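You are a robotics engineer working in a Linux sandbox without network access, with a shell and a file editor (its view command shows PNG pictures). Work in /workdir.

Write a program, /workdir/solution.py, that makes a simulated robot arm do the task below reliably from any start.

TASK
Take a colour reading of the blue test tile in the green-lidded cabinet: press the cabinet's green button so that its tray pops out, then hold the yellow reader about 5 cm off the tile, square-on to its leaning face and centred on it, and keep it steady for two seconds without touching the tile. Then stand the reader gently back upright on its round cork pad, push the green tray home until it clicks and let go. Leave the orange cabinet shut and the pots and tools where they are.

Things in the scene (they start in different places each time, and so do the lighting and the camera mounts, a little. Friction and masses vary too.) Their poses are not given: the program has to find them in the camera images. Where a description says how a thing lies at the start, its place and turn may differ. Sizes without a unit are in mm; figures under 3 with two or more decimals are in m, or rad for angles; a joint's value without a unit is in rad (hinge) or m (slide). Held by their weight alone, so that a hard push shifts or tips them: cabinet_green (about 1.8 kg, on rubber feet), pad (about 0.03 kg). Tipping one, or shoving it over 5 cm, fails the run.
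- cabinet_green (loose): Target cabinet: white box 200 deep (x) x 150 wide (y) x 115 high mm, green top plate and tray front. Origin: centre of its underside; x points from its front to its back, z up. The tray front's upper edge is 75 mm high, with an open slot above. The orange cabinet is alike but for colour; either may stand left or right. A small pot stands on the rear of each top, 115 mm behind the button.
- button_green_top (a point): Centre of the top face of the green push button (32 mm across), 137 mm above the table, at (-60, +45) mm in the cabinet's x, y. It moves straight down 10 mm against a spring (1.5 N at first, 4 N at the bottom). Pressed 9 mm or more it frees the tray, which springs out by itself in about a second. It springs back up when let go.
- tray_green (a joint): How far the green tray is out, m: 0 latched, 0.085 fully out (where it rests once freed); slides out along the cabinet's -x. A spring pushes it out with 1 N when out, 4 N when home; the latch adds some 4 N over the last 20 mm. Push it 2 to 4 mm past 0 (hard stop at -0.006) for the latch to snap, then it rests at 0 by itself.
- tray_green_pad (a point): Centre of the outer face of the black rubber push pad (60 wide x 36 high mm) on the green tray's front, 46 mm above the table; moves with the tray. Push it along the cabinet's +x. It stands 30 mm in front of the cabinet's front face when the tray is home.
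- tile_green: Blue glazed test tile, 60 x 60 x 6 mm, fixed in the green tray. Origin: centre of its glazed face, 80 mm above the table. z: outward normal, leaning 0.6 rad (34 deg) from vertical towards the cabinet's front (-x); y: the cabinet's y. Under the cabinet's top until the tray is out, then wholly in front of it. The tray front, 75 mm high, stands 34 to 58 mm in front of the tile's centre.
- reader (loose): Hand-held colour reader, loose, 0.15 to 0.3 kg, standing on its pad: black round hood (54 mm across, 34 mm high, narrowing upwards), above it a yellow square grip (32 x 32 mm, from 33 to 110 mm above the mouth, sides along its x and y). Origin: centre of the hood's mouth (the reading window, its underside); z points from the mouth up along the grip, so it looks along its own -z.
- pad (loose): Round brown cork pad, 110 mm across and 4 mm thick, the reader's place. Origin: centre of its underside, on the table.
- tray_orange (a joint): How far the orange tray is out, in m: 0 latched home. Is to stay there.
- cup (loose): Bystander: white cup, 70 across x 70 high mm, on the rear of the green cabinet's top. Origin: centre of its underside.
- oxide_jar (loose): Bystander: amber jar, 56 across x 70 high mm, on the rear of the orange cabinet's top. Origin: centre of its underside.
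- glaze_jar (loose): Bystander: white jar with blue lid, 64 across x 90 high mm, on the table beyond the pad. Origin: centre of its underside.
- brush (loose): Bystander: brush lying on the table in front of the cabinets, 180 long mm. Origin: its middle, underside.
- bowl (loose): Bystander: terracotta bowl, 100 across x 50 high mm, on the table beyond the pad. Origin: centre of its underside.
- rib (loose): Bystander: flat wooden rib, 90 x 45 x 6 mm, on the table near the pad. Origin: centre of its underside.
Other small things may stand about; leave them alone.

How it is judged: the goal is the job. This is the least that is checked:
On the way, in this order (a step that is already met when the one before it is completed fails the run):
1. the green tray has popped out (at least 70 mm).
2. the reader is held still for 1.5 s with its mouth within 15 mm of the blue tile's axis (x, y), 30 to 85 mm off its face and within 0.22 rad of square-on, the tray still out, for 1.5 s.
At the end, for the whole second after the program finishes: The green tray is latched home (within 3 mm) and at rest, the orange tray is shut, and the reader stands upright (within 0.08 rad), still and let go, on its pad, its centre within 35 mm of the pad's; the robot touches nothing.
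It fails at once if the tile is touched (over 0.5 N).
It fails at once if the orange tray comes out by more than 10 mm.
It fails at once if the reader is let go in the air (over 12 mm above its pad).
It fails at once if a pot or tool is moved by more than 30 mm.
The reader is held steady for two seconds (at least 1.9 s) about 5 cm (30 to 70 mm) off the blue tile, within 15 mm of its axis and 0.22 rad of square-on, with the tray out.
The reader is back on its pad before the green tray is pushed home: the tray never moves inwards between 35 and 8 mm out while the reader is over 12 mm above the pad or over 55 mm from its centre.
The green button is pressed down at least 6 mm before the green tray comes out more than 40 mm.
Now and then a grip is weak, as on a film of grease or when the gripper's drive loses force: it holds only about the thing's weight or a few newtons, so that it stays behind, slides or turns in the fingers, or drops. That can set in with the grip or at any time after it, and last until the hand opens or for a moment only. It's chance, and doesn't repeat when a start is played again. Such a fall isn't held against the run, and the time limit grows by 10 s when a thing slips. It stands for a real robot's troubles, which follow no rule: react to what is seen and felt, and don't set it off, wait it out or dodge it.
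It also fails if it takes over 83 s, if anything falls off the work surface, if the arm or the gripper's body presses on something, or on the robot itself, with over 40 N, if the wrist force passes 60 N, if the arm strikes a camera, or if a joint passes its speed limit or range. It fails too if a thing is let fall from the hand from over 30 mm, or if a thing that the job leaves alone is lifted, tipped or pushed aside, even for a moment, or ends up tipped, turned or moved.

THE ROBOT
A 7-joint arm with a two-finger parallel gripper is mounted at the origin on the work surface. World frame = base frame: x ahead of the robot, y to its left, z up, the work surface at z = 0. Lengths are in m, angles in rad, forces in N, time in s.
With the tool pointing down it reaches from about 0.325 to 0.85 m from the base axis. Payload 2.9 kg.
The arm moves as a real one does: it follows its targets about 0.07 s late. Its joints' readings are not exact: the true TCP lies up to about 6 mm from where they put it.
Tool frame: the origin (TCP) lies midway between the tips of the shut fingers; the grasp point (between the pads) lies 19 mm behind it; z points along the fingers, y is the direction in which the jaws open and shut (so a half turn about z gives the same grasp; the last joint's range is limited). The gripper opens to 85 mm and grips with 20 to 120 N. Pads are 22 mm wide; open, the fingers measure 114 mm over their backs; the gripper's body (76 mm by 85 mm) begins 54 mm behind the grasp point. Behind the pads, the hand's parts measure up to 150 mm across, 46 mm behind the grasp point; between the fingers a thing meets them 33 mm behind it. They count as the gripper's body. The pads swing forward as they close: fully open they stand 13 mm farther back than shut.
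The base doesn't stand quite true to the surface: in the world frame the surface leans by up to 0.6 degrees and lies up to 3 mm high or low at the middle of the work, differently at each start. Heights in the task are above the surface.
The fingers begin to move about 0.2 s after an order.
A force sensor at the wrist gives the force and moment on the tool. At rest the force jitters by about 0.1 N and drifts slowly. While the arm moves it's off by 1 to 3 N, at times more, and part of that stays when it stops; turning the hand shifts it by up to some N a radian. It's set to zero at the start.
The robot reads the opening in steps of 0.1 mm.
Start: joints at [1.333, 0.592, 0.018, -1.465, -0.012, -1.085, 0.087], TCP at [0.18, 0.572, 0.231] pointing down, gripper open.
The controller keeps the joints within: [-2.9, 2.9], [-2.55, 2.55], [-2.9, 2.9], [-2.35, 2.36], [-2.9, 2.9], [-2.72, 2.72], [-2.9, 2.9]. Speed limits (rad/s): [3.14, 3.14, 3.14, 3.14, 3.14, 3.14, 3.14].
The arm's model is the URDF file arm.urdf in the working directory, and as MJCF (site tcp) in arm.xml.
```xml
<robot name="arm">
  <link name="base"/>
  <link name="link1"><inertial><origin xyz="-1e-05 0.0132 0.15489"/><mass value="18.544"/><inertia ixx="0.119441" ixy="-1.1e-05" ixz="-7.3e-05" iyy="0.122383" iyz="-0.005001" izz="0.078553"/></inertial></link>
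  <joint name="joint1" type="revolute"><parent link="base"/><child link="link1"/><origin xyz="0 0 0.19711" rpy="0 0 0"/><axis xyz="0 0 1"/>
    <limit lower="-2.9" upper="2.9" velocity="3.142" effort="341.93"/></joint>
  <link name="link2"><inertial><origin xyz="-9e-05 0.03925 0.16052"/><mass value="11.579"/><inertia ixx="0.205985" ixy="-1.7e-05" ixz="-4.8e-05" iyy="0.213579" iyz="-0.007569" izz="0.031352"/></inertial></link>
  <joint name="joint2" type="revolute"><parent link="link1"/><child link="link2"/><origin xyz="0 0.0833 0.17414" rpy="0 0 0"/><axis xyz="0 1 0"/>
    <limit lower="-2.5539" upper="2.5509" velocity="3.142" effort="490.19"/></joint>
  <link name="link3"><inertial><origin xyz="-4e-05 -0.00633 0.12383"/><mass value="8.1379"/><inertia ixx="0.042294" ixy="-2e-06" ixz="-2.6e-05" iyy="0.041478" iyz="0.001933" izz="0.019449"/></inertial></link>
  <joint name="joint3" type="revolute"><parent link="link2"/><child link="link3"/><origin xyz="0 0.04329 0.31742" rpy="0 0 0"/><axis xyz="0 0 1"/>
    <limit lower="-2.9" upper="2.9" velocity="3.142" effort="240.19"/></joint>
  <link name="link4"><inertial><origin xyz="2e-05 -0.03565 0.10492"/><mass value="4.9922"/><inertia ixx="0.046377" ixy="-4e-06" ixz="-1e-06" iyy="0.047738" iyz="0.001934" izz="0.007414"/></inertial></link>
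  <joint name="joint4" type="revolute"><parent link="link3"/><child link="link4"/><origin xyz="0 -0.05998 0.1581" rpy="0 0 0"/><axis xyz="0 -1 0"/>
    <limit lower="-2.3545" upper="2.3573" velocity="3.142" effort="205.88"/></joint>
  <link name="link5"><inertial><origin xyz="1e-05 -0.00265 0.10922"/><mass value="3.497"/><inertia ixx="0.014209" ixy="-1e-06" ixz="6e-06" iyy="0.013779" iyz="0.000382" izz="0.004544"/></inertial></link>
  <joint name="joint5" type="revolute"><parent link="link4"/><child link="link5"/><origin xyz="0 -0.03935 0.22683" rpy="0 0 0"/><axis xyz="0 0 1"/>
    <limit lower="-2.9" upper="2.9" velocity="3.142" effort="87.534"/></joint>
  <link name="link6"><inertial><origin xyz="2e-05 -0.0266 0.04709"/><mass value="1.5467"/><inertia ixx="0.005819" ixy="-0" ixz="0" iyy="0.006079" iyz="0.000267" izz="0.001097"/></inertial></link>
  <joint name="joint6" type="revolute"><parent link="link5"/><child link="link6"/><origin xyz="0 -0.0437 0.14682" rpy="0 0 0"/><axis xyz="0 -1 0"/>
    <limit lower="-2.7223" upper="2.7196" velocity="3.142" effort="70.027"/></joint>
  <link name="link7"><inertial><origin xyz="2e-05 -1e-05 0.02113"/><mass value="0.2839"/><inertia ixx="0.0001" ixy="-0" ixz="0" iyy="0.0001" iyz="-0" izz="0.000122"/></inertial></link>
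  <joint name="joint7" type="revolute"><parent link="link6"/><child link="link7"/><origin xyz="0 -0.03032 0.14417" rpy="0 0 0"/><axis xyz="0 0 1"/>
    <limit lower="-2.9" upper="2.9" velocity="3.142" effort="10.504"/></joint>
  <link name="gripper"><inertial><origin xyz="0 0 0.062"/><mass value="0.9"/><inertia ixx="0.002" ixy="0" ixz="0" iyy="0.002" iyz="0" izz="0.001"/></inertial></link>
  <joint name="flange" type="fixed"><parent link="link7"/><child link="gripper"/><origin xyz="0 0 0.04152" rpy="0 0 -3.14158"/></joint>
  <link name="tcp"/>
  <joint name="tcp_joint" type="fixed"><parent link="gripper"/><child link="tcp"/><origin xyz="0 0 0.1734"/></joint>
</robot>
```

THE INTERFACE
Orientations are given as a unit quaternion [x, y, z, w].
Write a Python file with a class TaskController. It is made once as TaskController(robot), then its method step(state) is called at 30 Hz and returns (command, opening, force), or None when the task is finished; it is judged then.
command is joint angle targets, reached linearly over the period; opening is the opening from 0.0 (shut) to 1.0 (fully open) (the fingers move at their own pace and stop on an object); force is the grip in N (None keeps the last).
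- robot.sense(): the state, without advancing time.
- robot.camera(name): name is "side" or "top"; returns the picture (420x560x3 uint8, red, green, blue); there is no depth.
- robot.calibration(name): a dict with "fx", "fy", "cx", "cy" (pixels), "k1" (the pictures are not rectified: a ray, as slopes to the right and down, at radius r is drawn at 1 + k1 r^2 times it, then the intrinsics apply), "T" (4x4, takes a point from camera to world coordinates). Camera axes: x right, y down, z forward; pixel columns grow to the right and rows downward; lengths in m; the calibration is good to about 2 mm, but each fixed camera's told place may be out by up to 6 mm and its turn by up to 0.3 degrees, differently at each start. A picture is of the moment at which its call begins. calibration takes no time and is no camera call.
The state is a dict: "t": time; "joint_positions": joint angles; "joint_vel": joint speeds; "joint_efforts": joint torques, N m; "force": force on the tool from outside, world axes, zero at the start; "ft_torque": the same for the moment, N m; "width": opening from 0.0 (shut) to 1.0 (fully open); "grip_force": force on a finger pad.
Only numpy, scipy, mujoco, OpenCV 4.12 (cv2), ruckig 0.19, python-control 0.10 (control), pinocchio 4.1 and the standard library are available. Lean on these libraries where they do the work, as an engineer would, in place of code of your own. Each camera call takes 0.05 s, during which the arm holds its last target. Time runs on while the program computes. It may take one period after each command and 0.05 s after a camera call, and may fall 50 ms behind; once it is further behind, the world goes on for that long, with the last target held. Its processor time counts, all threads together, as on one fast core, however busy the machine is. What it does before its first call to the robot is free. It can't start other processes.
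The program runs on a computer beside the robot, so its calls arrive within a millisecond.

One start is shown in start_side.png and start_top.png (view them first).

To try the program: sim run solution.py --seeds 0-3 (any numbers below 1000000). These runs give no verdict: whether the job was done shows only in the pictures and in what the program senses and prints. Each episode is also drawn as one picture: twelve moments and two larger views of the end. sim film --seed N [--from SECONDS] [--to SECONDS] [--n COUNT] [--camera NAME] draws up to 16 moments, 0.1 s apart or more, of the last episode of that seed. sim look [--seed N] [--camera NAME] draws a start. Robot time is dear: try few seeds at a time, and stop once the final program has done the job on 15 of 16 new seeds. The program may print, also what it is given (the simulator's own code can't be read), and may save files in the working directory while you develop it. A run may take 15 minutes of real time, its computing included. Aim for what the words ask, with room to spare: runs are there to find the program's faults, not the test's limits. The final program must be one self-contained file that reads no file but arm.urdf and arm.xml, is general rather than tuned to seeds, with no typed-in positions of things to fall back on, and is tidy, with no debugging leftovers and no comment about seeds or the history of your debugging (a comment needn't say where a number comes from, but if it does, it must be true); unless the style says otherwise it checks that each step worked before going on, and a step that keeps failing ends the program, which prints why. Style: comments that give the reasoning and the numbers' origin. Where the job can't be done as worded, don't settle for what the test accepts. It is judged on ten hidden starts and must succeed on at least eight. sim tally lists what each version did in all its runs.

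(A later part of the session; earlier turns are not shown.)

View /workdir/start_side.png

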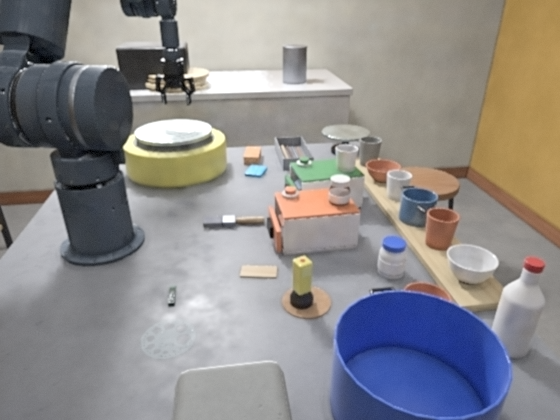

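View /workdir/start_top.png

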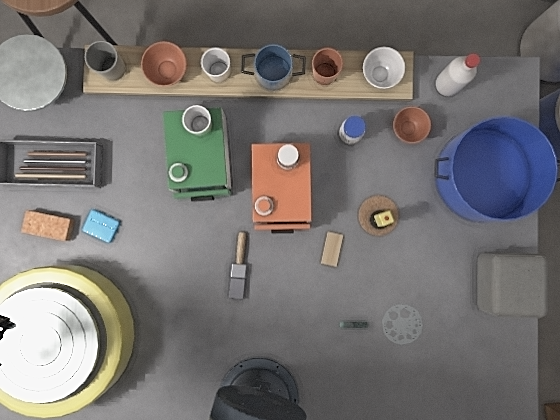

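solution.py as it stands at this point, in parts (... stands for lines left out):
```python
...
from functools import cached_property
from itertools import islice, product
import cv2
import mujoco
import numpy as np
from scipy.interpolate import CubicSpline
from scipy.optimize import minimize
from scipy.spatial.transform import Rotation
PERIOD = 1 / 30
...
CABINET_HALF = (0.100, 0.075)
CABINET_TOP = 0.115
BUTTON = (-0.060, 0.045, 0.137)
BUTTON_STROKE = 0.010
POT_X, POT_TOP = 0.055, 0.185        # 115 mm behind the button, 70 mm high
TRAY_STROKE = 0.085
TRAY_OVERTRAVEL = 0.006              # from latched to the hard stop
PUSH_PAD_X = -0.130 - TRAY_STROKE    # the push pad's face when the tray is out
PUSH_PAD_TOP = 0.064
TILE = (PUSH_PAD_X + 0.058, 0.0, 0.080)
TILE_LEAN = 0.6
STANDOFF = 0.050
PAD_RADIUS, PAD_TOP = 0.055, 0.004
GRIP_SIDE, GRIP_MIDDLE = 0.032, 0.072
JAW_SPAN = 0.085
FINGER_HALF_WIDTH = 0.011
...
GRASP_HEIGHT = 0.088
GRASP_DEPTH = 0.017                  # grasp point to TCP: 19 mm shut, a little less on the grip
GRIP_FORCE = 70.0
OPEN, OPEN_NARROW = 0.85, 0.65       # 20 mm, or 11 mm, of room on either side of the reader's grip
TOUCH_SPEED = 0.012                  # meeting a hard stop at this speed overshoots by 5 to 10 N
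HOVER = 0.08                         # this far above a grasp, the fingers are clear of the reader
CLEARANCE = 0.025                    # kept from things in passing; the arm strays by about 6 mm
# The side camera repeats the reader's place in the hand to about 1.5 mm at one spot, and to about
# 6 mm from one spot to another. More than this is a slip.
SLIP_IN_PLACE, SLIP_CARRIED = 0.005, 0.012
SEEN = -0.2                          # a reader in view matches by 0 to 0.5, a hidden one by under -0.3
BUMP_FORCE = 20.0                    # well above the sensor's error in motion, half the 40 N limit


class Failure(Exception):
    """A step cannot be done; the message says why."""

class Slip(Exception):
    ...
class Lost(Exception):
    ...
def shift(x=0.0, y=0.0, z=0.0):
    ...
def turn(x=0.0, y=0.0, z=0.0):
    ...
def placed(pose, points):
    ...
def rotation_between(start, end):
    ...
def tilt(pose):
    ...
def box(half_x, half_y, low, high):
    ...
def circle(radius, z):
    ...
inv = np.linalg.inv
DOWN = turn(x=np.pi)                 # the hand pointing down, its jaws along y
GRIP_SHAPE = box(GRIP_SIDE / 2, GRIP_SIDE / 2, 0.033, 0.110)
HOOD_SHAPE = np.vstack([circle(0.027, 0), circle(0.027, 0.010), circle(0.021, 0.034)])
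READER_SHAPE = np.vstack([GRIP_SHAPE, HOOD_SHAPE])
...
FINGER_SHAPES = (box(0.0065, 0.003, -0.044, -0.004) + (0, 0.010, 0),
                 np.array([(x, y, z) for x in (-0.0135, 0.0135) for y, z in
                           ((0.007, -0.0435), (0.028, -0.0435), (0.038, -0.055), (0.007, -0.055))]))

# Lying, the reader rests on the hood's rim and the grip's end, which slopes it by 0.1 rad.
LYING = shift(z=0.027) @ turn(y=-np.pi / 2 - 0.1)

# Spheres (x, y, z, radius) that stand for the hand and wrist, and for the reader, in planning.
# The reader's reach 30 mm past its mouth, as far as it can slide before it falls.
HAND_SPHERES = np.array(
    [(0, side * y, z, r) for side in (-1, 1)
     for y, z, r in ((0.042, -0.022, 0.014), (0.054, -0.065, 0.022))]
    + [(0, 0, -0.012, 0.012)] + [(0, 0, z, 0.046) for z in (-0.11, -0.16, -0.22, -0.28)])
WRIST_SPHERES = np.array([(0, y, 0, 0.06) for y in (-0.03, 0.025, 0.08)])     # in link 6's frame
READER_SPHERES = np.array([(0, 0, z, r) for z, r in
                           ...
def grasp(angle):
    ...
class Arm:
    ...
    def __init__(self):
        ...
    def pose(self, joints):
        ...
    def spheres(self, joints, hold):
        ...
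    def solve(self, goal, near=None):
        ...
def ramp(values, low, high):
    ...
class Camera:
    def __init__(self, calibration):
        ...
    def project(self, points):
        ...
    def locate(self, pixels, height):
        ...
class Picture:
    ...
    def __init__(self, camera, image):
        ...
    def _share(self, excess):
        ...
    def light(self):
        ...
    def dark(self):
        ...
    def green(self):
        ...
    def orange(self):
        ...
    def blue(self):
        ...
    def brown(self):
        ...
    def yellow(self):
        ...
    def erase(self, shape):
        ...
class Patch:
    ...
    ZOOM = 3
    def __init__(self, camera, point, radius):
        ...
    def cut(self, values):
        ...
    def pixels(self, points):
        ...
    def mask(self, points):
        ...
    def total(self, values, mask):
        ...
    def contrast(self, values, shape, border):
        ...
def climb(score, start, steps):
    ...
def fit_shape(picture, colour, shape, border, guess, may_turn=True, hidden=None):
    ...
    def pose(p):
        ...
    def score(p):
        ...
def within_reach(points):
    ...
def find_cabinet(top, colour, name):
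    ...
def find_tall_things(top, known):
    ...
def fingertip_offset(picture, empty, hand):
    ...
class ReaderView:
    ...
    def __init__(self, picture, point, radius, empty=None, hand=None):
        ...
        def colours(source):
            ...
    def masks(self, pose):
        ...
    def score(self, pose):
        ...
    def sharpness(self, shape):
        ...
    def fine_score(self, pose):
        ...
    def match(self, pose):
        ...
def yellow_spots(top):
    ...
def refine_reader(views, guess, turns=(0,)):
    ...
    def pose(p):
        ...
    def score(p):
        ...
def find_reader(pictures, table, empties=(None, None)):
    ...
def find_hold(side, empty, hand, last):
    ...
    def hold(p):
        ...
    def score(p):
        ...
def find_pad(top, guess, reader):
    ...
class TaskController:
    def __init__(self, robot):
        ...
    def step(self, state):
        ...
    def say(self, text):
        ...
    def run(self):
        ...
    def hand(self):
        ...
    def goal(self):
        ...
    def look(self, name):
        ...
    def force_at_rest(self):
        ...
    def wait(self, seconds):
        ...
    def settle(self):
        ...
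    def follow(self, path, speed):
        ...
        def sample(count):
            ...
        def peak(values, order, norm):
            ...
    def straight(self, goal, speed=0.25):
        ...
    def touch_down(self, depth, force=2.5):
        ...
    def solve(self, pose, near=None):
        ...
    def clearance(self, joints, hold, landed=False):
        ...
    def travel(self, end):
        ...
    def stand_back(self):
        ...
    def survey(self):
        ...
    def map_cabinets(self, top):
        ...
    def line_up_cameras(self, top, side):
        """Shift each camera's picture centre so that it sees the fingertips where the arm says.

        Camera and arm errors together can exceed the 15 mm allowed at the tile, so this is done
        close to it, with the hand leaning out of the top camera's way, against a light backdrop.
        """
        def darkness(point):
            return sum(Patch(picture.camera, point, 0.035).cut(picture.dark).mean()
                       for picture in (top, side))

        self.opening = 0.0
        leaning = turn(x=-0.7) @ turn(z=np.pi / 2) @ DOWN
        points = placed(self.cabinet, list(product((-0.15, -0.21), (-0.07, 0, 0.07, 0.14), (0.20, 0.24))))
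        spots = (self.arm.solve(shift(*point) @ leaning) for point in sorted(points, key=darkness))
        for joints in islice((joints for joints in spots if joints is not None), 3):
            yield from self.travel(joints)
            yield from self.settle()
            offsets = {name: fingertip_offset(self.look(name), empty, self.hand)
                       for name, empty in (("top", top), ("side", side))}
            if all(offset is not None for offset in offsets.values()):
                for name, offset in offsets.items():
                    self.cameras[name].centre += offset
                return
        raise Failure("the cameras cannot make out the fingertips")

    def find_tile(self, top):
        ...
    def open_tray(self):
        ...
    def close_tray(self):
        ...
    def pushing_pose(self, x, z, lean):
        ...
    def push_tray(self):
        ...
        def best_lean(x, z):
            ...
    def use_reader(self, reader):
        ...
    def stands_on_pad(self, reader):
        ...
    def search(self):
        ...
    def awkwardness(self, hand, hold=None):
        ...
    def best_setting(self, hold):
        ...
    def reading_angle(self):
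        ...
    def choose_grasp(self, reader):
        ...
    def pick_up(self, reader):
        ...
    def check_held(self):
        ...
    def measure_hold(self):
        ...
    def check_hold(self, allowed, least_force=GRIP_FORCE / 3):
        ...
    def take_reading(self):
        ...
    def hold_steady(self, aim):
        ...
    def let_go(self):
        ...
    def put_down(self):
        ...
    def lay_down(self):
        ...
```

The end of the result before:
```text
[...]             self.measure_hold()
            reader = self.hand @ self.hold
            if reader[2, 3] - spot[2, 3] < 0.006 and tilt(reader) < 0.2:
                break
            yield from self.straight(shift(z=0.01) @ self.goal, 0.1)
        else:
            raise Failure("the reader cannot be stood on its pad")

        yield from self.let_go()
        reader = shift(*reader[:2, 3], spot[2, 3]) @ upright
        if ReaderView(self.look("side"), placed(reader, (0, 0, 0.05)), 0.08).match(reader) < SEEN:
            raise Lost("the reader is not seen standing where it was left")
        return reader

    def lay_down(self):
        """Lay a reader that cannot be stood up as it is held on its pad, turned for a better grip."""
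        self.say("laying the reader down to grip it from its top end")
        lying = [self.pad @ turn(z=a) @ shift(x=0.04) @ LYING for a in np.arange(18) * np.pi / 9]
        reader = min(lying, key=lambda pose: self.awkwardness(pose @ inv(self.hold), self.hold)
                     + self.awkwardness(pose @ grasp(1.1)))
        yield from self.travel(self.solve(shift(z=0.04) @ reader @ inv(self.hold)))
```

```bash
cd /workdir && sed -n 1096,1110p solution.py; awk 'length>105{print FILENAME": "FNR": "length}' solution.py; python3 - <<'E'
import ast,re
src=open('solution.py').read()
t=ast.parse(src)
names=set()
for n in ast.walk(t):
    if isinstance(n,(ast.FunctionDef,ast.ClassDef)): names.add(n.name)
    if isinstance(n,ast.Name) and isinstance(n.ctx,ast.Store): names.add(n.id)
    if isinstance(n,ast.alias): names.add((n.asname or n.name))
for n in sorted(names):
    if len(re.findall(r'\b'+re.escape(n)+r'\b',src))<2: print('once',n)
E
sim tally; sim --help | head -40
```

```bash
cd /workdir && OMP_NUM_THREADS=1 timeout 900 python3 dev/mock.py 100 0 | tail -5; cat dev/log.py
```

```text
        self.say("laying the reader down to grip it from its top end")
        lying = [self.pad @ turn(z=a) @ shift(x=0.04) @ LYING for a in np.arange(18) * np.pi / 9]
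        reader = min(lying, key=lambda pose: self.awkwardness(pose @ inv(self.hold), self.hold)
                     + self.awkwardness(pose @ grasp(1.1)))
        yield from self.travel(self.solve(shift(z=0.04) @ reader @ inv(self.hold)))
        yield from self.straight(shift(z=0.01) @ reader @ inv(self.hold), 0.1)
        yield from self.touch_down(0.020)
        yield from self.let_go()
        return reader
solution.py: 777: 106
once TaskController
version 1, dev/grab.py: 4 runs, on seeds 0-3; peak wrist force 1 N, highest fall 0 mm, largest shift of a thing to be left alone 0 mm
version 2, dev/proto.py: 2 runs, on seeds 0-1; peak wrist force 23 N, highest fall 0 mm, largest shift of a thing to be left alone 32 mm
version 3, dev/log.py: 4 runs, on seeds 0-1; peak wrist force 18 N, highest fall 0 mm, largest shift of a thing to be left alone 1 mm
version 4, dev/log.py: 12 runs, on seeds 2-7,11,19,21,25,28,35; peak wrist force 26 N, highest fall 0 mm, largest shift of a thing to be left alone 14 mm
version 5, dev/fault.py: 15 runs, on seeds 1-2,4-7; peak wrist force 40 N, highest fall 129 mm, largest shift of a thing to be left alone 28 mm
The program as it stands hasn't run.
usage: sim [-h] {run,look,film,tally} ...

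positional arguments:
  {run,look,film,tally}

options:
  -h, --help            show this help message and exit
```

```text
100 of 100 tmax 36.50000000000049 vmax 1.8036248616584305
import sys; sys.path.insert(0,'/workdir')
import solution as S, numpy as np, pickle, copy
np.set_printoptions(precision=1,suppress=True)
class TaskController(S.TaskController):
    def __init__(s,robot):
        s.states=[]; s.shots=[]; super().__init__(robot)
        s.id=int(robot.calibration('top')['T'][0][3]*1e5); print('id',s.id)
    def look(s,name):
        im=s.robot.camera(name); s.shots.append(dict(t=s.state['t'],name=name,im=im,cam=copy.deepcopy(s.cameras[name]),hand=s.hand,hold=s.hold,state=s.state)); return S.Picture(s.cameras[name],im)
    def line_up_cameras(s,*a):
        c={n:k.centre.copy() for n,k in s.cameras.items()}
        yield from super().line_up_cameras(*a); print('offsets',{n:k.centre-c[n] for n,k in s.cameras.items()})
    def measure_hold(s):
        m=super().measure_hold(); s.shots[-1]['after']=s.hold; r=s.hand@s.hold
        e=np.linalg.inv(s.tile)@r
        if m>.0012 or s.state['t']-getattr(s,'lt',0)>.4: s.say('hold %s ang %.2f moved %.1f | '%(s.hold[:3,3]*1e3,np.arctan2(s.hold[0,2],-s.hold[2,2]),m*1e3)+('tile %s %.2f'%(e[:3,3]*1e3,S.tilt(e)) if np.linalg.norm(e[:3,3])<.12 else 'pad %s %.2f'%((r-s.pad)[:3,3]*1e3,S.tilt(r)))+' F %s g %.0f'%(s.state['force'],s.state['grip_force']))
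        s.lt=s.state['t']; return m
    def step(s,st):
        try: r=super().step(st)
        except Exception:
            import traceback; traceback.print_exc(file=sys.stdout); r=None
        s.states.append((st,s.target.copy(),s.opening))
        if r is None:
            pickle.dump(dict(states=s.states,shots=s.shots,cams=s.cameras,cab=s.cabinet,tile=s.tile,pad=s.pad,obst=s.obstacles),open('/workdir/dev/r_%d.pkl'%s.id,'wb'))
        return r
```

```bash
cd /workdir && python3 - <<'E'
s=open('solution.py').read()
def rep(a,b):
    global s
    assert s.count(a)==1,a
    s=s.replace(a,b)
rep("# The reader's reach 30 mm past its mouth, as far as it can slide before it falls.",
    "# The reader's first sphere reaches 30 mm past its mouth, to allow for a slide in the fingers.")
rep("SEEN = -0.2                          # a reader in view matches by 0 to 0.5, a hidden one by under -0.3",
    "SEEN = -0.2                          # a reader in view matches by about 0 or more, no reader by -1")
rep("""        points = placed(self.cabinet, list(product((-0.15, -0.21), (-0.07, 0, 0.07, 0.14), (0.20, 0.24))))
        spots = (self.arm.solve(shift(*point) @ leaning) for point in sorted(points, key=darkness))
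""","""        grid = product((-0.15, -0.21), (-0.07, 0, 0.07, 0.14), (0.20, 0.24))
        points = sorted(placed(self.cabinet, list(grid)), key=darkness)
        spots = (self.arm.solve(shift(*point) @ leaning) for point in points)
""")
open('solution.py','w').write(s)
E
time sim run solution.py --seeds 100-103
```

```text
seed 100: ran (43.63 s, 0.96 s of it while the program computed)
  peaks (forces smoothed over 0.04 s; joint_speed as a share of its limit): {'wrist_N': 17.17, 'joint_speed': 0.57}
  printed:
      9.8 s  the tray is out
     22.7 s  the reading is taken
     30.4 s  the reader stands on its pad
     41.8 s  the tray is latched
     41.8 s  done
seed 101: ran (41.74 s, 0.71 s of it while the program computed)
  peaks (forces smoothed over 0.04 s; joint_speed as a share of its limit): {'wrist_N': 21.49, 'joint_speed': 0.57}
  printed:
      9.0 s  the tray is out
     21.9 s  the reading is taken
     28.9 s  the reader stands on its pad
     40.1 s  the tray is latched
     40.1 s  done
seed 102: ran (42.25 s, 0.68 s of it while the program computed)
  peaks (forces smoothed over 0.04 s; joint_speed as a share of its limit): {'wrist_N': 14.61, 'joint_speed': 0.56}
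  printed:
      9.5 s  the tray is out
     22.0 s  the reading is taken
     30.3 s  the reader stands on its pad
     40.5 s  the tray is latched
     40.5 s  done
seed 103: ran (41.18 s, 0.91 s of it while the program computed)
  peaks (forces smoothed over 0.04 s; joint_speed as a share of its limit): {'wrist_N': 18.9, 'joint_speed': 0.54}
  printed:
     10.1 s  the tray is out
     21.8 s  the reading is taken
     27.9 s  the reader stands on its pad
     39.4 s  the tray is latched
     39.4 s  done
seed 100 drawn, picture: /workdir/pics/film_41_100.png
seed 101 drawn, picture: /workdir/pics/film_41_101.png
seed 102 drawn, picture: /workdir/pics/film_41_102.png
seed 103 drawn, picture: /workdir/pics/film_41_103.png
4 run

real	0m56.402s
user	0m0.022s
sys	0m0.008s
```

View /workdir/pics/film_41_100.png

```bash
cd /workdir && sim tally | tail -2
```

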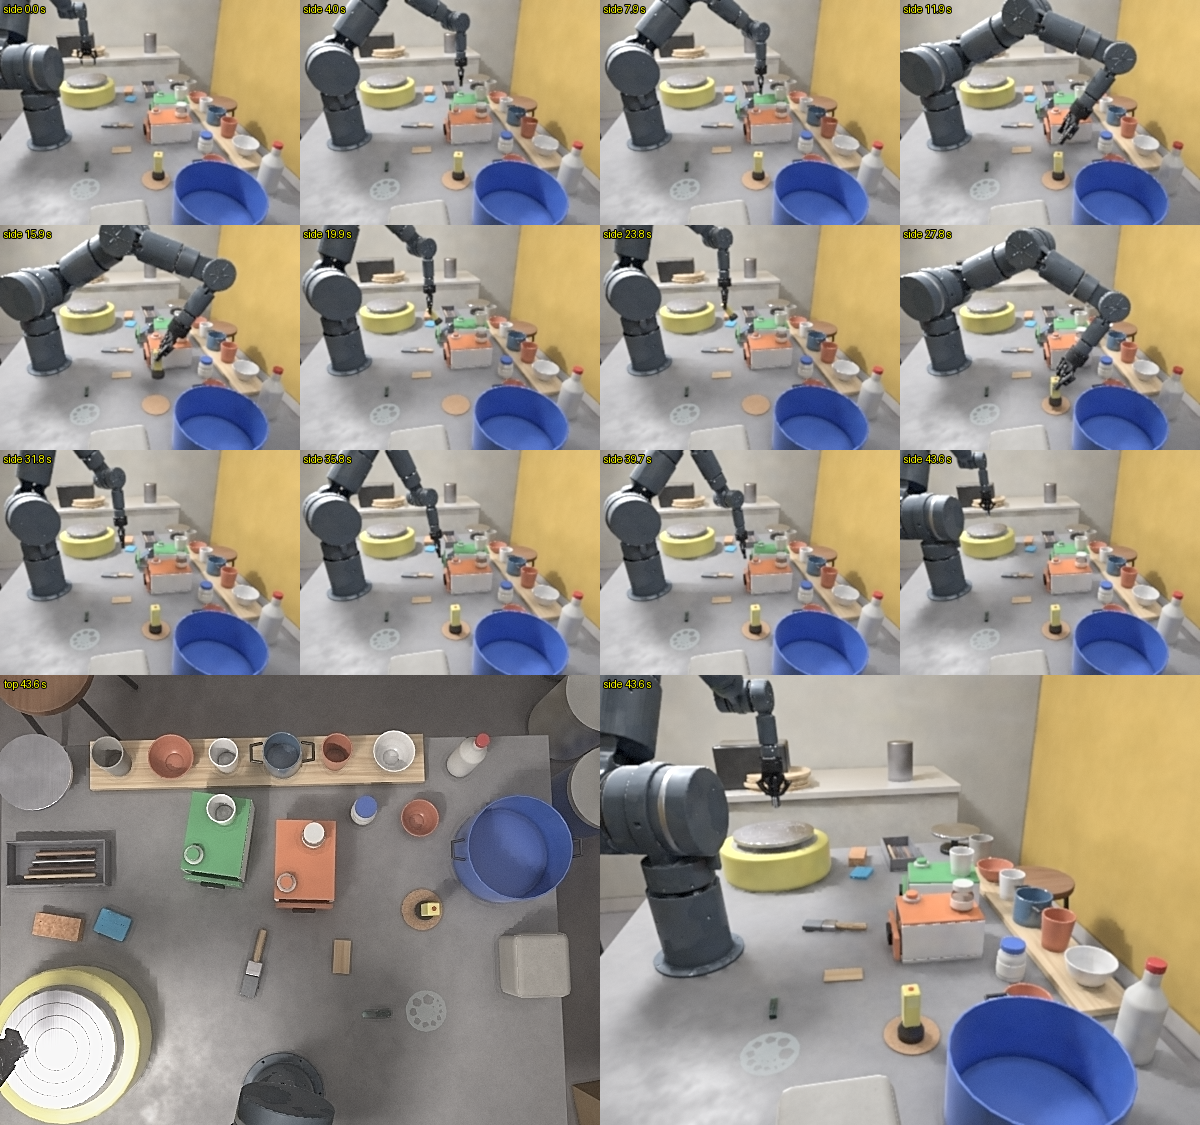

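```text
version 5, dev/fault.py: 15 runs, on seeds 1-2,4-7; peak wrist force 40 N, highest fall 129 mm, largest shift of a thing to be left alone 28 mm
version 6, solution.py as it stands: 4 runs, on seeds 100-103; peak wrist force 22 N, highest fall 0 mm, largest shift of a thing to be left alone 1 mm
```

```bash
cd /workdir && sim run solution.py --seeds 104-109; sim tally | tail -1
```

```text
seed 104: ran (43.27 s, 1.1 s of it while the program computed)
  peaks (forces smoothed over 0.04 s; joint_speed as a share of its limit): {'wrist_N': 16.48, 'joint_speed': 0.56}
  printed:
      9.2 s  the tray is out
     22.6 s  the reading is taken
     30.4 s  the reader stands on its pad
     41.4 s  the tray is latched
     41.4 s  done
seed 105: ran (41.81 s, 0.78 s of it while the program computed)
  peaks (forces smoothed over 0.04 s; joint_speed as a share of its limit): {'wrist_N': 17.53, 'joint_speed': 0.56}
  printed:
      9.1 s  the tray is out
     22.1 s  the reading is taken
     29.1 s  the reader stands on its pad
     40.1 s  the tray is latched
     40.1 s  done
seed 106: ran (42.89 s, 0.79 s of it while the program computed)
  peaks (forces smoothed over 0.04 s; joint_speed as a share of its limit): {'wrist_N': 17.8, 'joint_speed': 0.56}
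  printed:
      9.0 s  the tray is out
     22.1 s  the reading is taken
     29.8 s  the reader stands on its pad
     41.2 s  the tray is latched
     41.2 s  done
seed 107: ran (43.56 s, 0.82 s of it while the program computed)
  peaks (forces smoothed over 0.04 s; joint_speed as a share of its limit): {'wrist_N': 14.66, 'joint_speed': 0.54}
  printed:
      9.4 s  the tray is out
     23.1 s  the reading is taken
     30.8 s  the reader stands on its pad
     41.8 s  the tray is latched
     41.8 s  done
seed 108: ran (40.63 s, 1.12 s of it while the program computed)
  peaks (forces smoothed over 0.04 s; joint_speed as a share of its limit): {'wrist_N': 22.48, 'joint_speed': 0.56}
  printed:
      8.3 s  the tray is out
     20.9 s  the reading is taken
     27.8 s  the reader stands on its pad
     38.7 s  the tray is latched
     38.7 s  done
seed 109: ran (40.29 s, 0.72 s of it while the program computed)
  peaks (forces smoothed over 0.04 s; joint_speed as a share of its limit): {'wrist_N': 19.33, 'joint_speed': 0.51}
  printed:
      9.4 s  the tray is out
     20.9 s  the reading is taken
     28.0 s  the reader stands on its pad
     38.6 s  the tray is latched
     38.6 s  done
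seed 104 drawn, picture: /workdir/pics/film_47_104.png
seed 105 drawn, picture: /workdir/pics/film_47_105.png
seed 106 drawn, picture: /workdir/pics/film_47_106.png
seed 107 drawn, picture: /workdir/pics/film_47_107.png
seed 108 drawn, picture: /workdir/pics/film_47_108.png
seed 109 drawn, picture: /workdir/pics/film_47_109.png
6 run
version 6, solution.py as it stands: 10 runs, on seeds 100-109; peak wrist force 22 N, highest fall 0 mm, largest shift of a thing to be left alone 2 mm
```

```bash
cd /workdir && sim run solution.py --seeds 110-115; sim tally | tail -1
```

```text
seed 110: ran (40.23 s, 0.67 s of it while the program computed)
  peaks (forces smoothed over 0.04 s; joint_speed as a share of its limit): {'wrist_N': 16.53, 'joint_speed': 0.56}
  printed:
      8.1 s  the tray is out
     20.6 s  the reading is taken
     27.6 s  the reader stands on its pad
     38.5 s  the tray is latched
     38.5 s  done
seed 111: ran (42.48 s, 0.88 s of it while the program computed)
  peaks (forces smoothed over 0.04 s; joint_speed as a share of its limit): {'wrist_N': 21.21, 'joint_speed': 0.53}
  printed:
      9.1 s  the tray is out
     22.1 s  the reading is taken
     29.7 s  the reader stands on its pad
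     40.8 s  the tray is latched
     40.8 s  done
seed 112: ran (42.0 s, 0.77 s of it while the program computed)
  peaks (forces smoothed over 0.04 s; joint_speed as a share of its limit): {'wrist_N': 23.27, 'joint_speed': 0.57}
  printed:
      9.7 s  the tray is out
     23.0 s  the reading is taken
     30.0 s  the reader stands on its pad
     40.3 s  the tray is latched
     40.3 s  done
seed 113: ran (43.5 s, 0.87 s of it while the program computed)
  peaks (forces smoothed over 0.04 s; joint_speed as a share of its limit): {'wrist_N': 16.04, 'joint_speed': 0.56}
  printed:
      9.1 s  the tray is out
     22.5 s  the reading is taken
     30.6 s  the reader stands on its pad
     41.7 s  the tray is latched
     41.7 s  done
seed 114: ran (39.45 s, 0.75 s of it while the program computed)
  peaks (forces smoothed over 0.04 s; joint_speed as a share of its limit): {'wrist_N': 18.86, 'joint_speed': 0.53}
  printed:
      8.6 s  the tray is out
     19.9 s  the reading is taken
     27.1 s  the reader stands on its pad
     37.7 s  the tray is latched
     37.7 s  done
seed 115: ran (48.03 s, 0.86 s of it while the program computed)
  peaks (forces smoothed over 0.04 s; joint_speed as a share of its limit): {'wrist_N': 18.54, 'joint_speed': 0.57}
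  printed:
      9.0 s  the tray is out
     14.0 s  the grip on the reader is weak: putting it down to grip it anew
     27.6 s  the reading is taken
     34.7 s  the reader stands on its pad
     46.3 s  the tray is latched
     46.3 s  done
seed 110 drawn, picture: /workdir/pics/film_53_110.png
seed 111 drawn, picture: /workdir/pics/film_53_111.png
seed 112 drawn, picture: /workdir/pics/film_53_112.png
seed 113 drawn, picture: /workdir/pics/film_53_113.png
seed 114 drawn, picture: /workdir/pics/film_53_114.png
seed 115 drawn, picture: /workdir/pics/film_53_115.png
6 run
version 6, solution.py as it stands: 16 runs, on seeds 100-115; peak wrist force 23 N, highest fall 0 mm, largest shift of a thing to be left alone 2 mm
```

```bash
cd /workdir && python3 - <<'E'
import cv2,glob,numpy as np
T=[];S=[]
for s in range(100,116):
    im=cv2.imread(sorted(glob.glob(f'pics/film_*_{s}.png'))[0])
    t=im[675:,:600][80:320,130:500].copy(); cv2.putText(t,str(s),(4,232),0,.6,(0,255,255),2); T.append(t)
    t=im[675:,600:][160:400,190:500].copy(); cv2.putText(t,str(s),(4,232),0,.6,(0,255,255),2); S.append(t)
for n,L in (('ends_top',T),('ends_side',S)):
    cv2.imwrite(f'dev/{n}.png',np.vstack([np.hstack(L[i:i+4]) for i in range(0,16,4)]))
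E
sim film --seed 114 --from 17.3 --to 19.9 --n 4 --camera side
```

View /workdir/dev/ends_top.png

View /workdir/dev/ends_side.png

```text
picture: /workdir/pics/part_4_114.png
```

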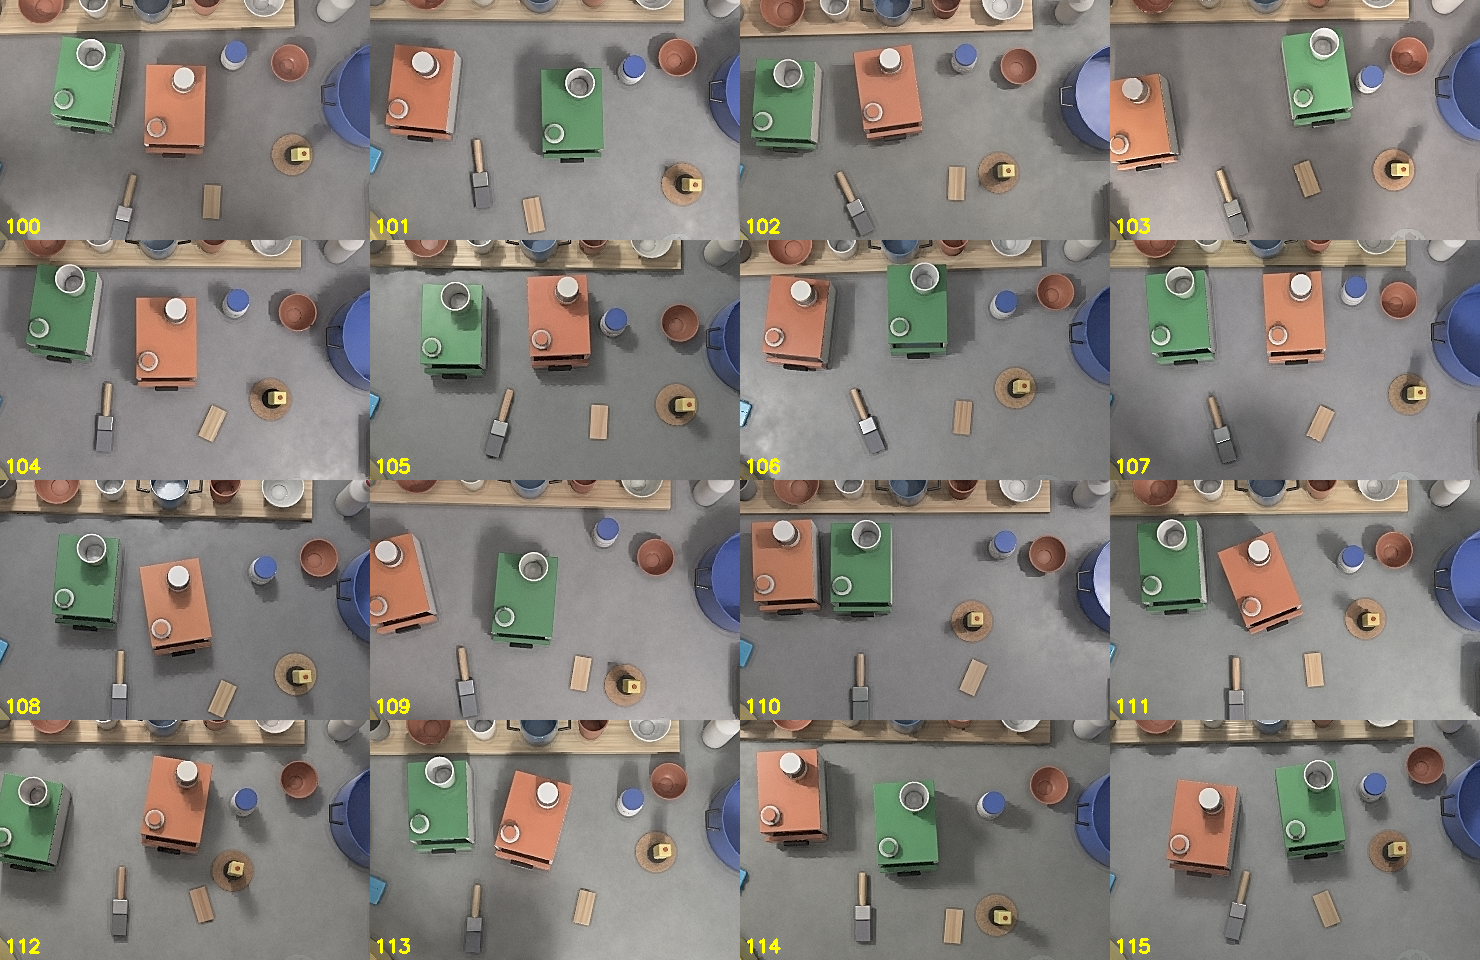

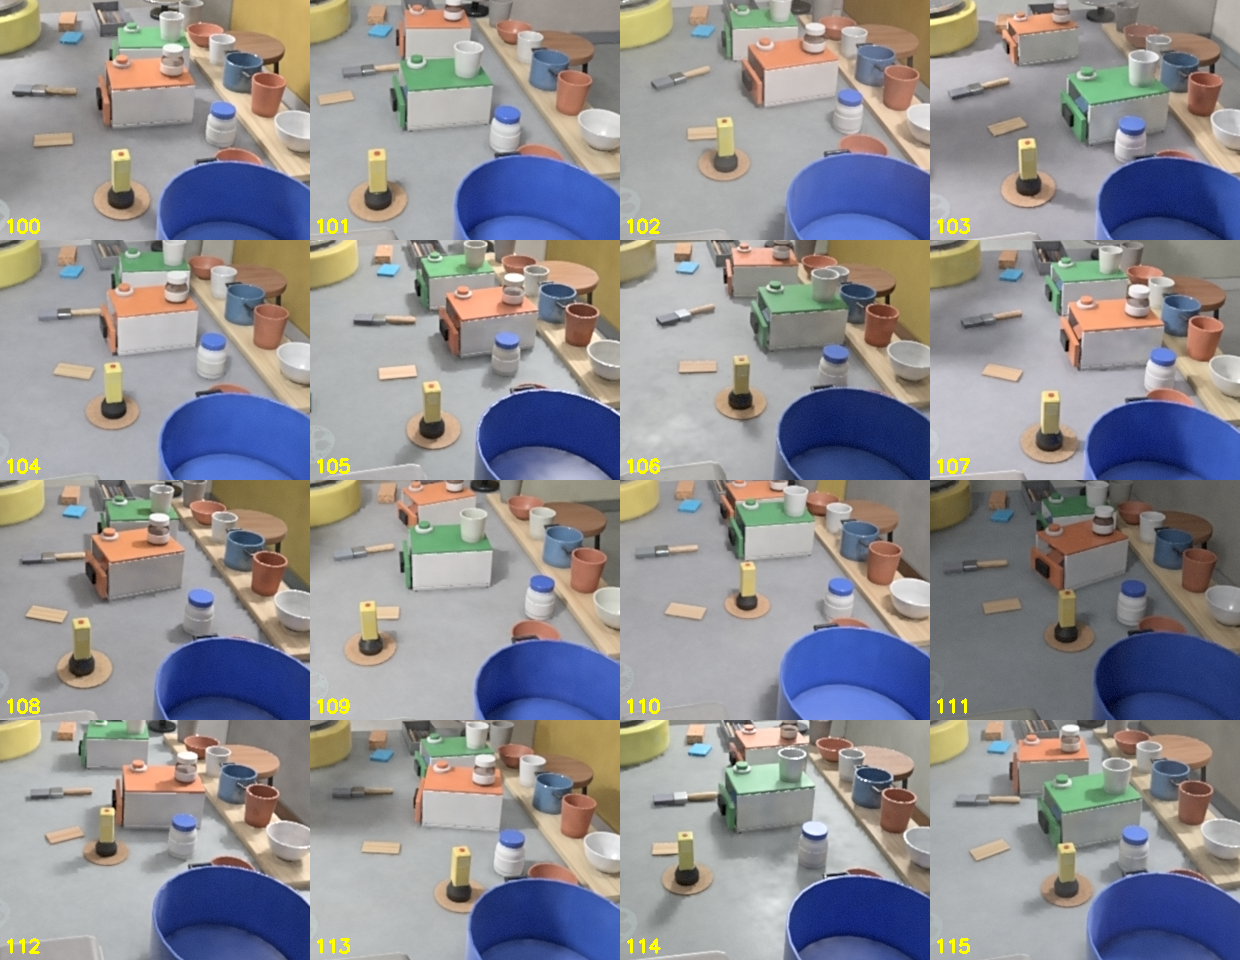

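```bash
cd /workdir && for p in 100:22.7 101:21.9 102:22.0 103:21.8 104:22.6 105:22.1 106:22.1 107:23.1 108:20.9 109:20.9 110:20.6 111:22.1 112:23.0 113:22.5 114:19.9 115:27.6; do s=${p%:*}; t=${p#*:}; sim film --seed $s --from $(python3 -c "print($t-2.3)") --to $(python3 -c "print($t-0.1)") --n 2 --camera side; done > dev/films.txt; cat dev/films.txt; python3 -c "
import cv2;print(cv2.imread(open('/workdir/dev/films.txt').readline().split()[-1]).shape)"
```

```text
picture: /workdir/pics/part_5_100.png
picture: /workdir/pics/part_6_101.png
picture: /workdir/pics/part_7_102.png
picture: /workdir/pics/part_8_103.png
picture: /workdir/pics/part_9_104.png
picture: /workdir/pics/part_10_105.png
picture: /workdir/pics/part_11_106.png
picture: /workdir/pics/part_12_107.png
picture: /workdir/pics/part_13_108.png
picture: /workdir/pics/part_14_109.png
picture: /workdir/pics/part_15_110.png
picture: /workdir/pics/part_16_111.png
picture: /workdir/pics/part_17_112.png
picture: /workdir/pics/part_18_113.png
picture: /workdir/pics/part_19_114.png
picture: /workdir/pics/part_20_115.png
(450, 1200, 3)
```

```bash
cd /workdir && python3 - <<'E'
import cv2,numpy as np
L=[]
for k,l in enumerate(open('dev/films.txt')):
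    im=cv2.imread(l.split()[-1])
    pair=[cv2.resize(im[110:280,o+210:o+400],None,fx=1.1,fy=1.1,interpolation=cv2.INTER_CUBIC) for o in (0,600)]
    t=np.hstack(pair); cv2.putText(t,str(100+k),(4,20),0,.6,(0,0,255),2); L.append(t)
cv2.imwrite('dev/reads.png',np.vstack([np.hstack(L[i:i+4]) for i in range(0,16,4)]))
E
```

View /workdir/dev/reads.png

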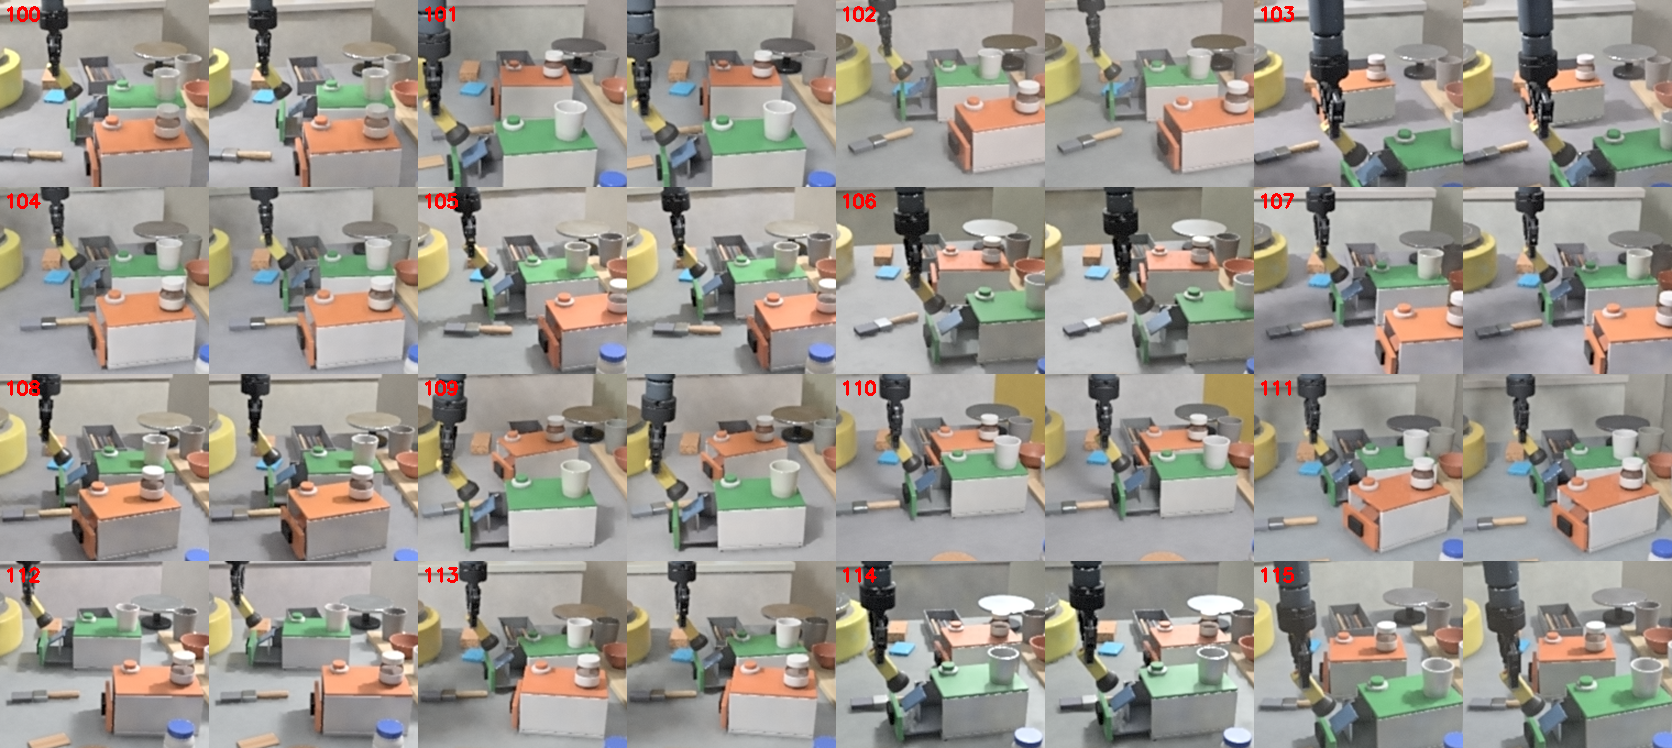

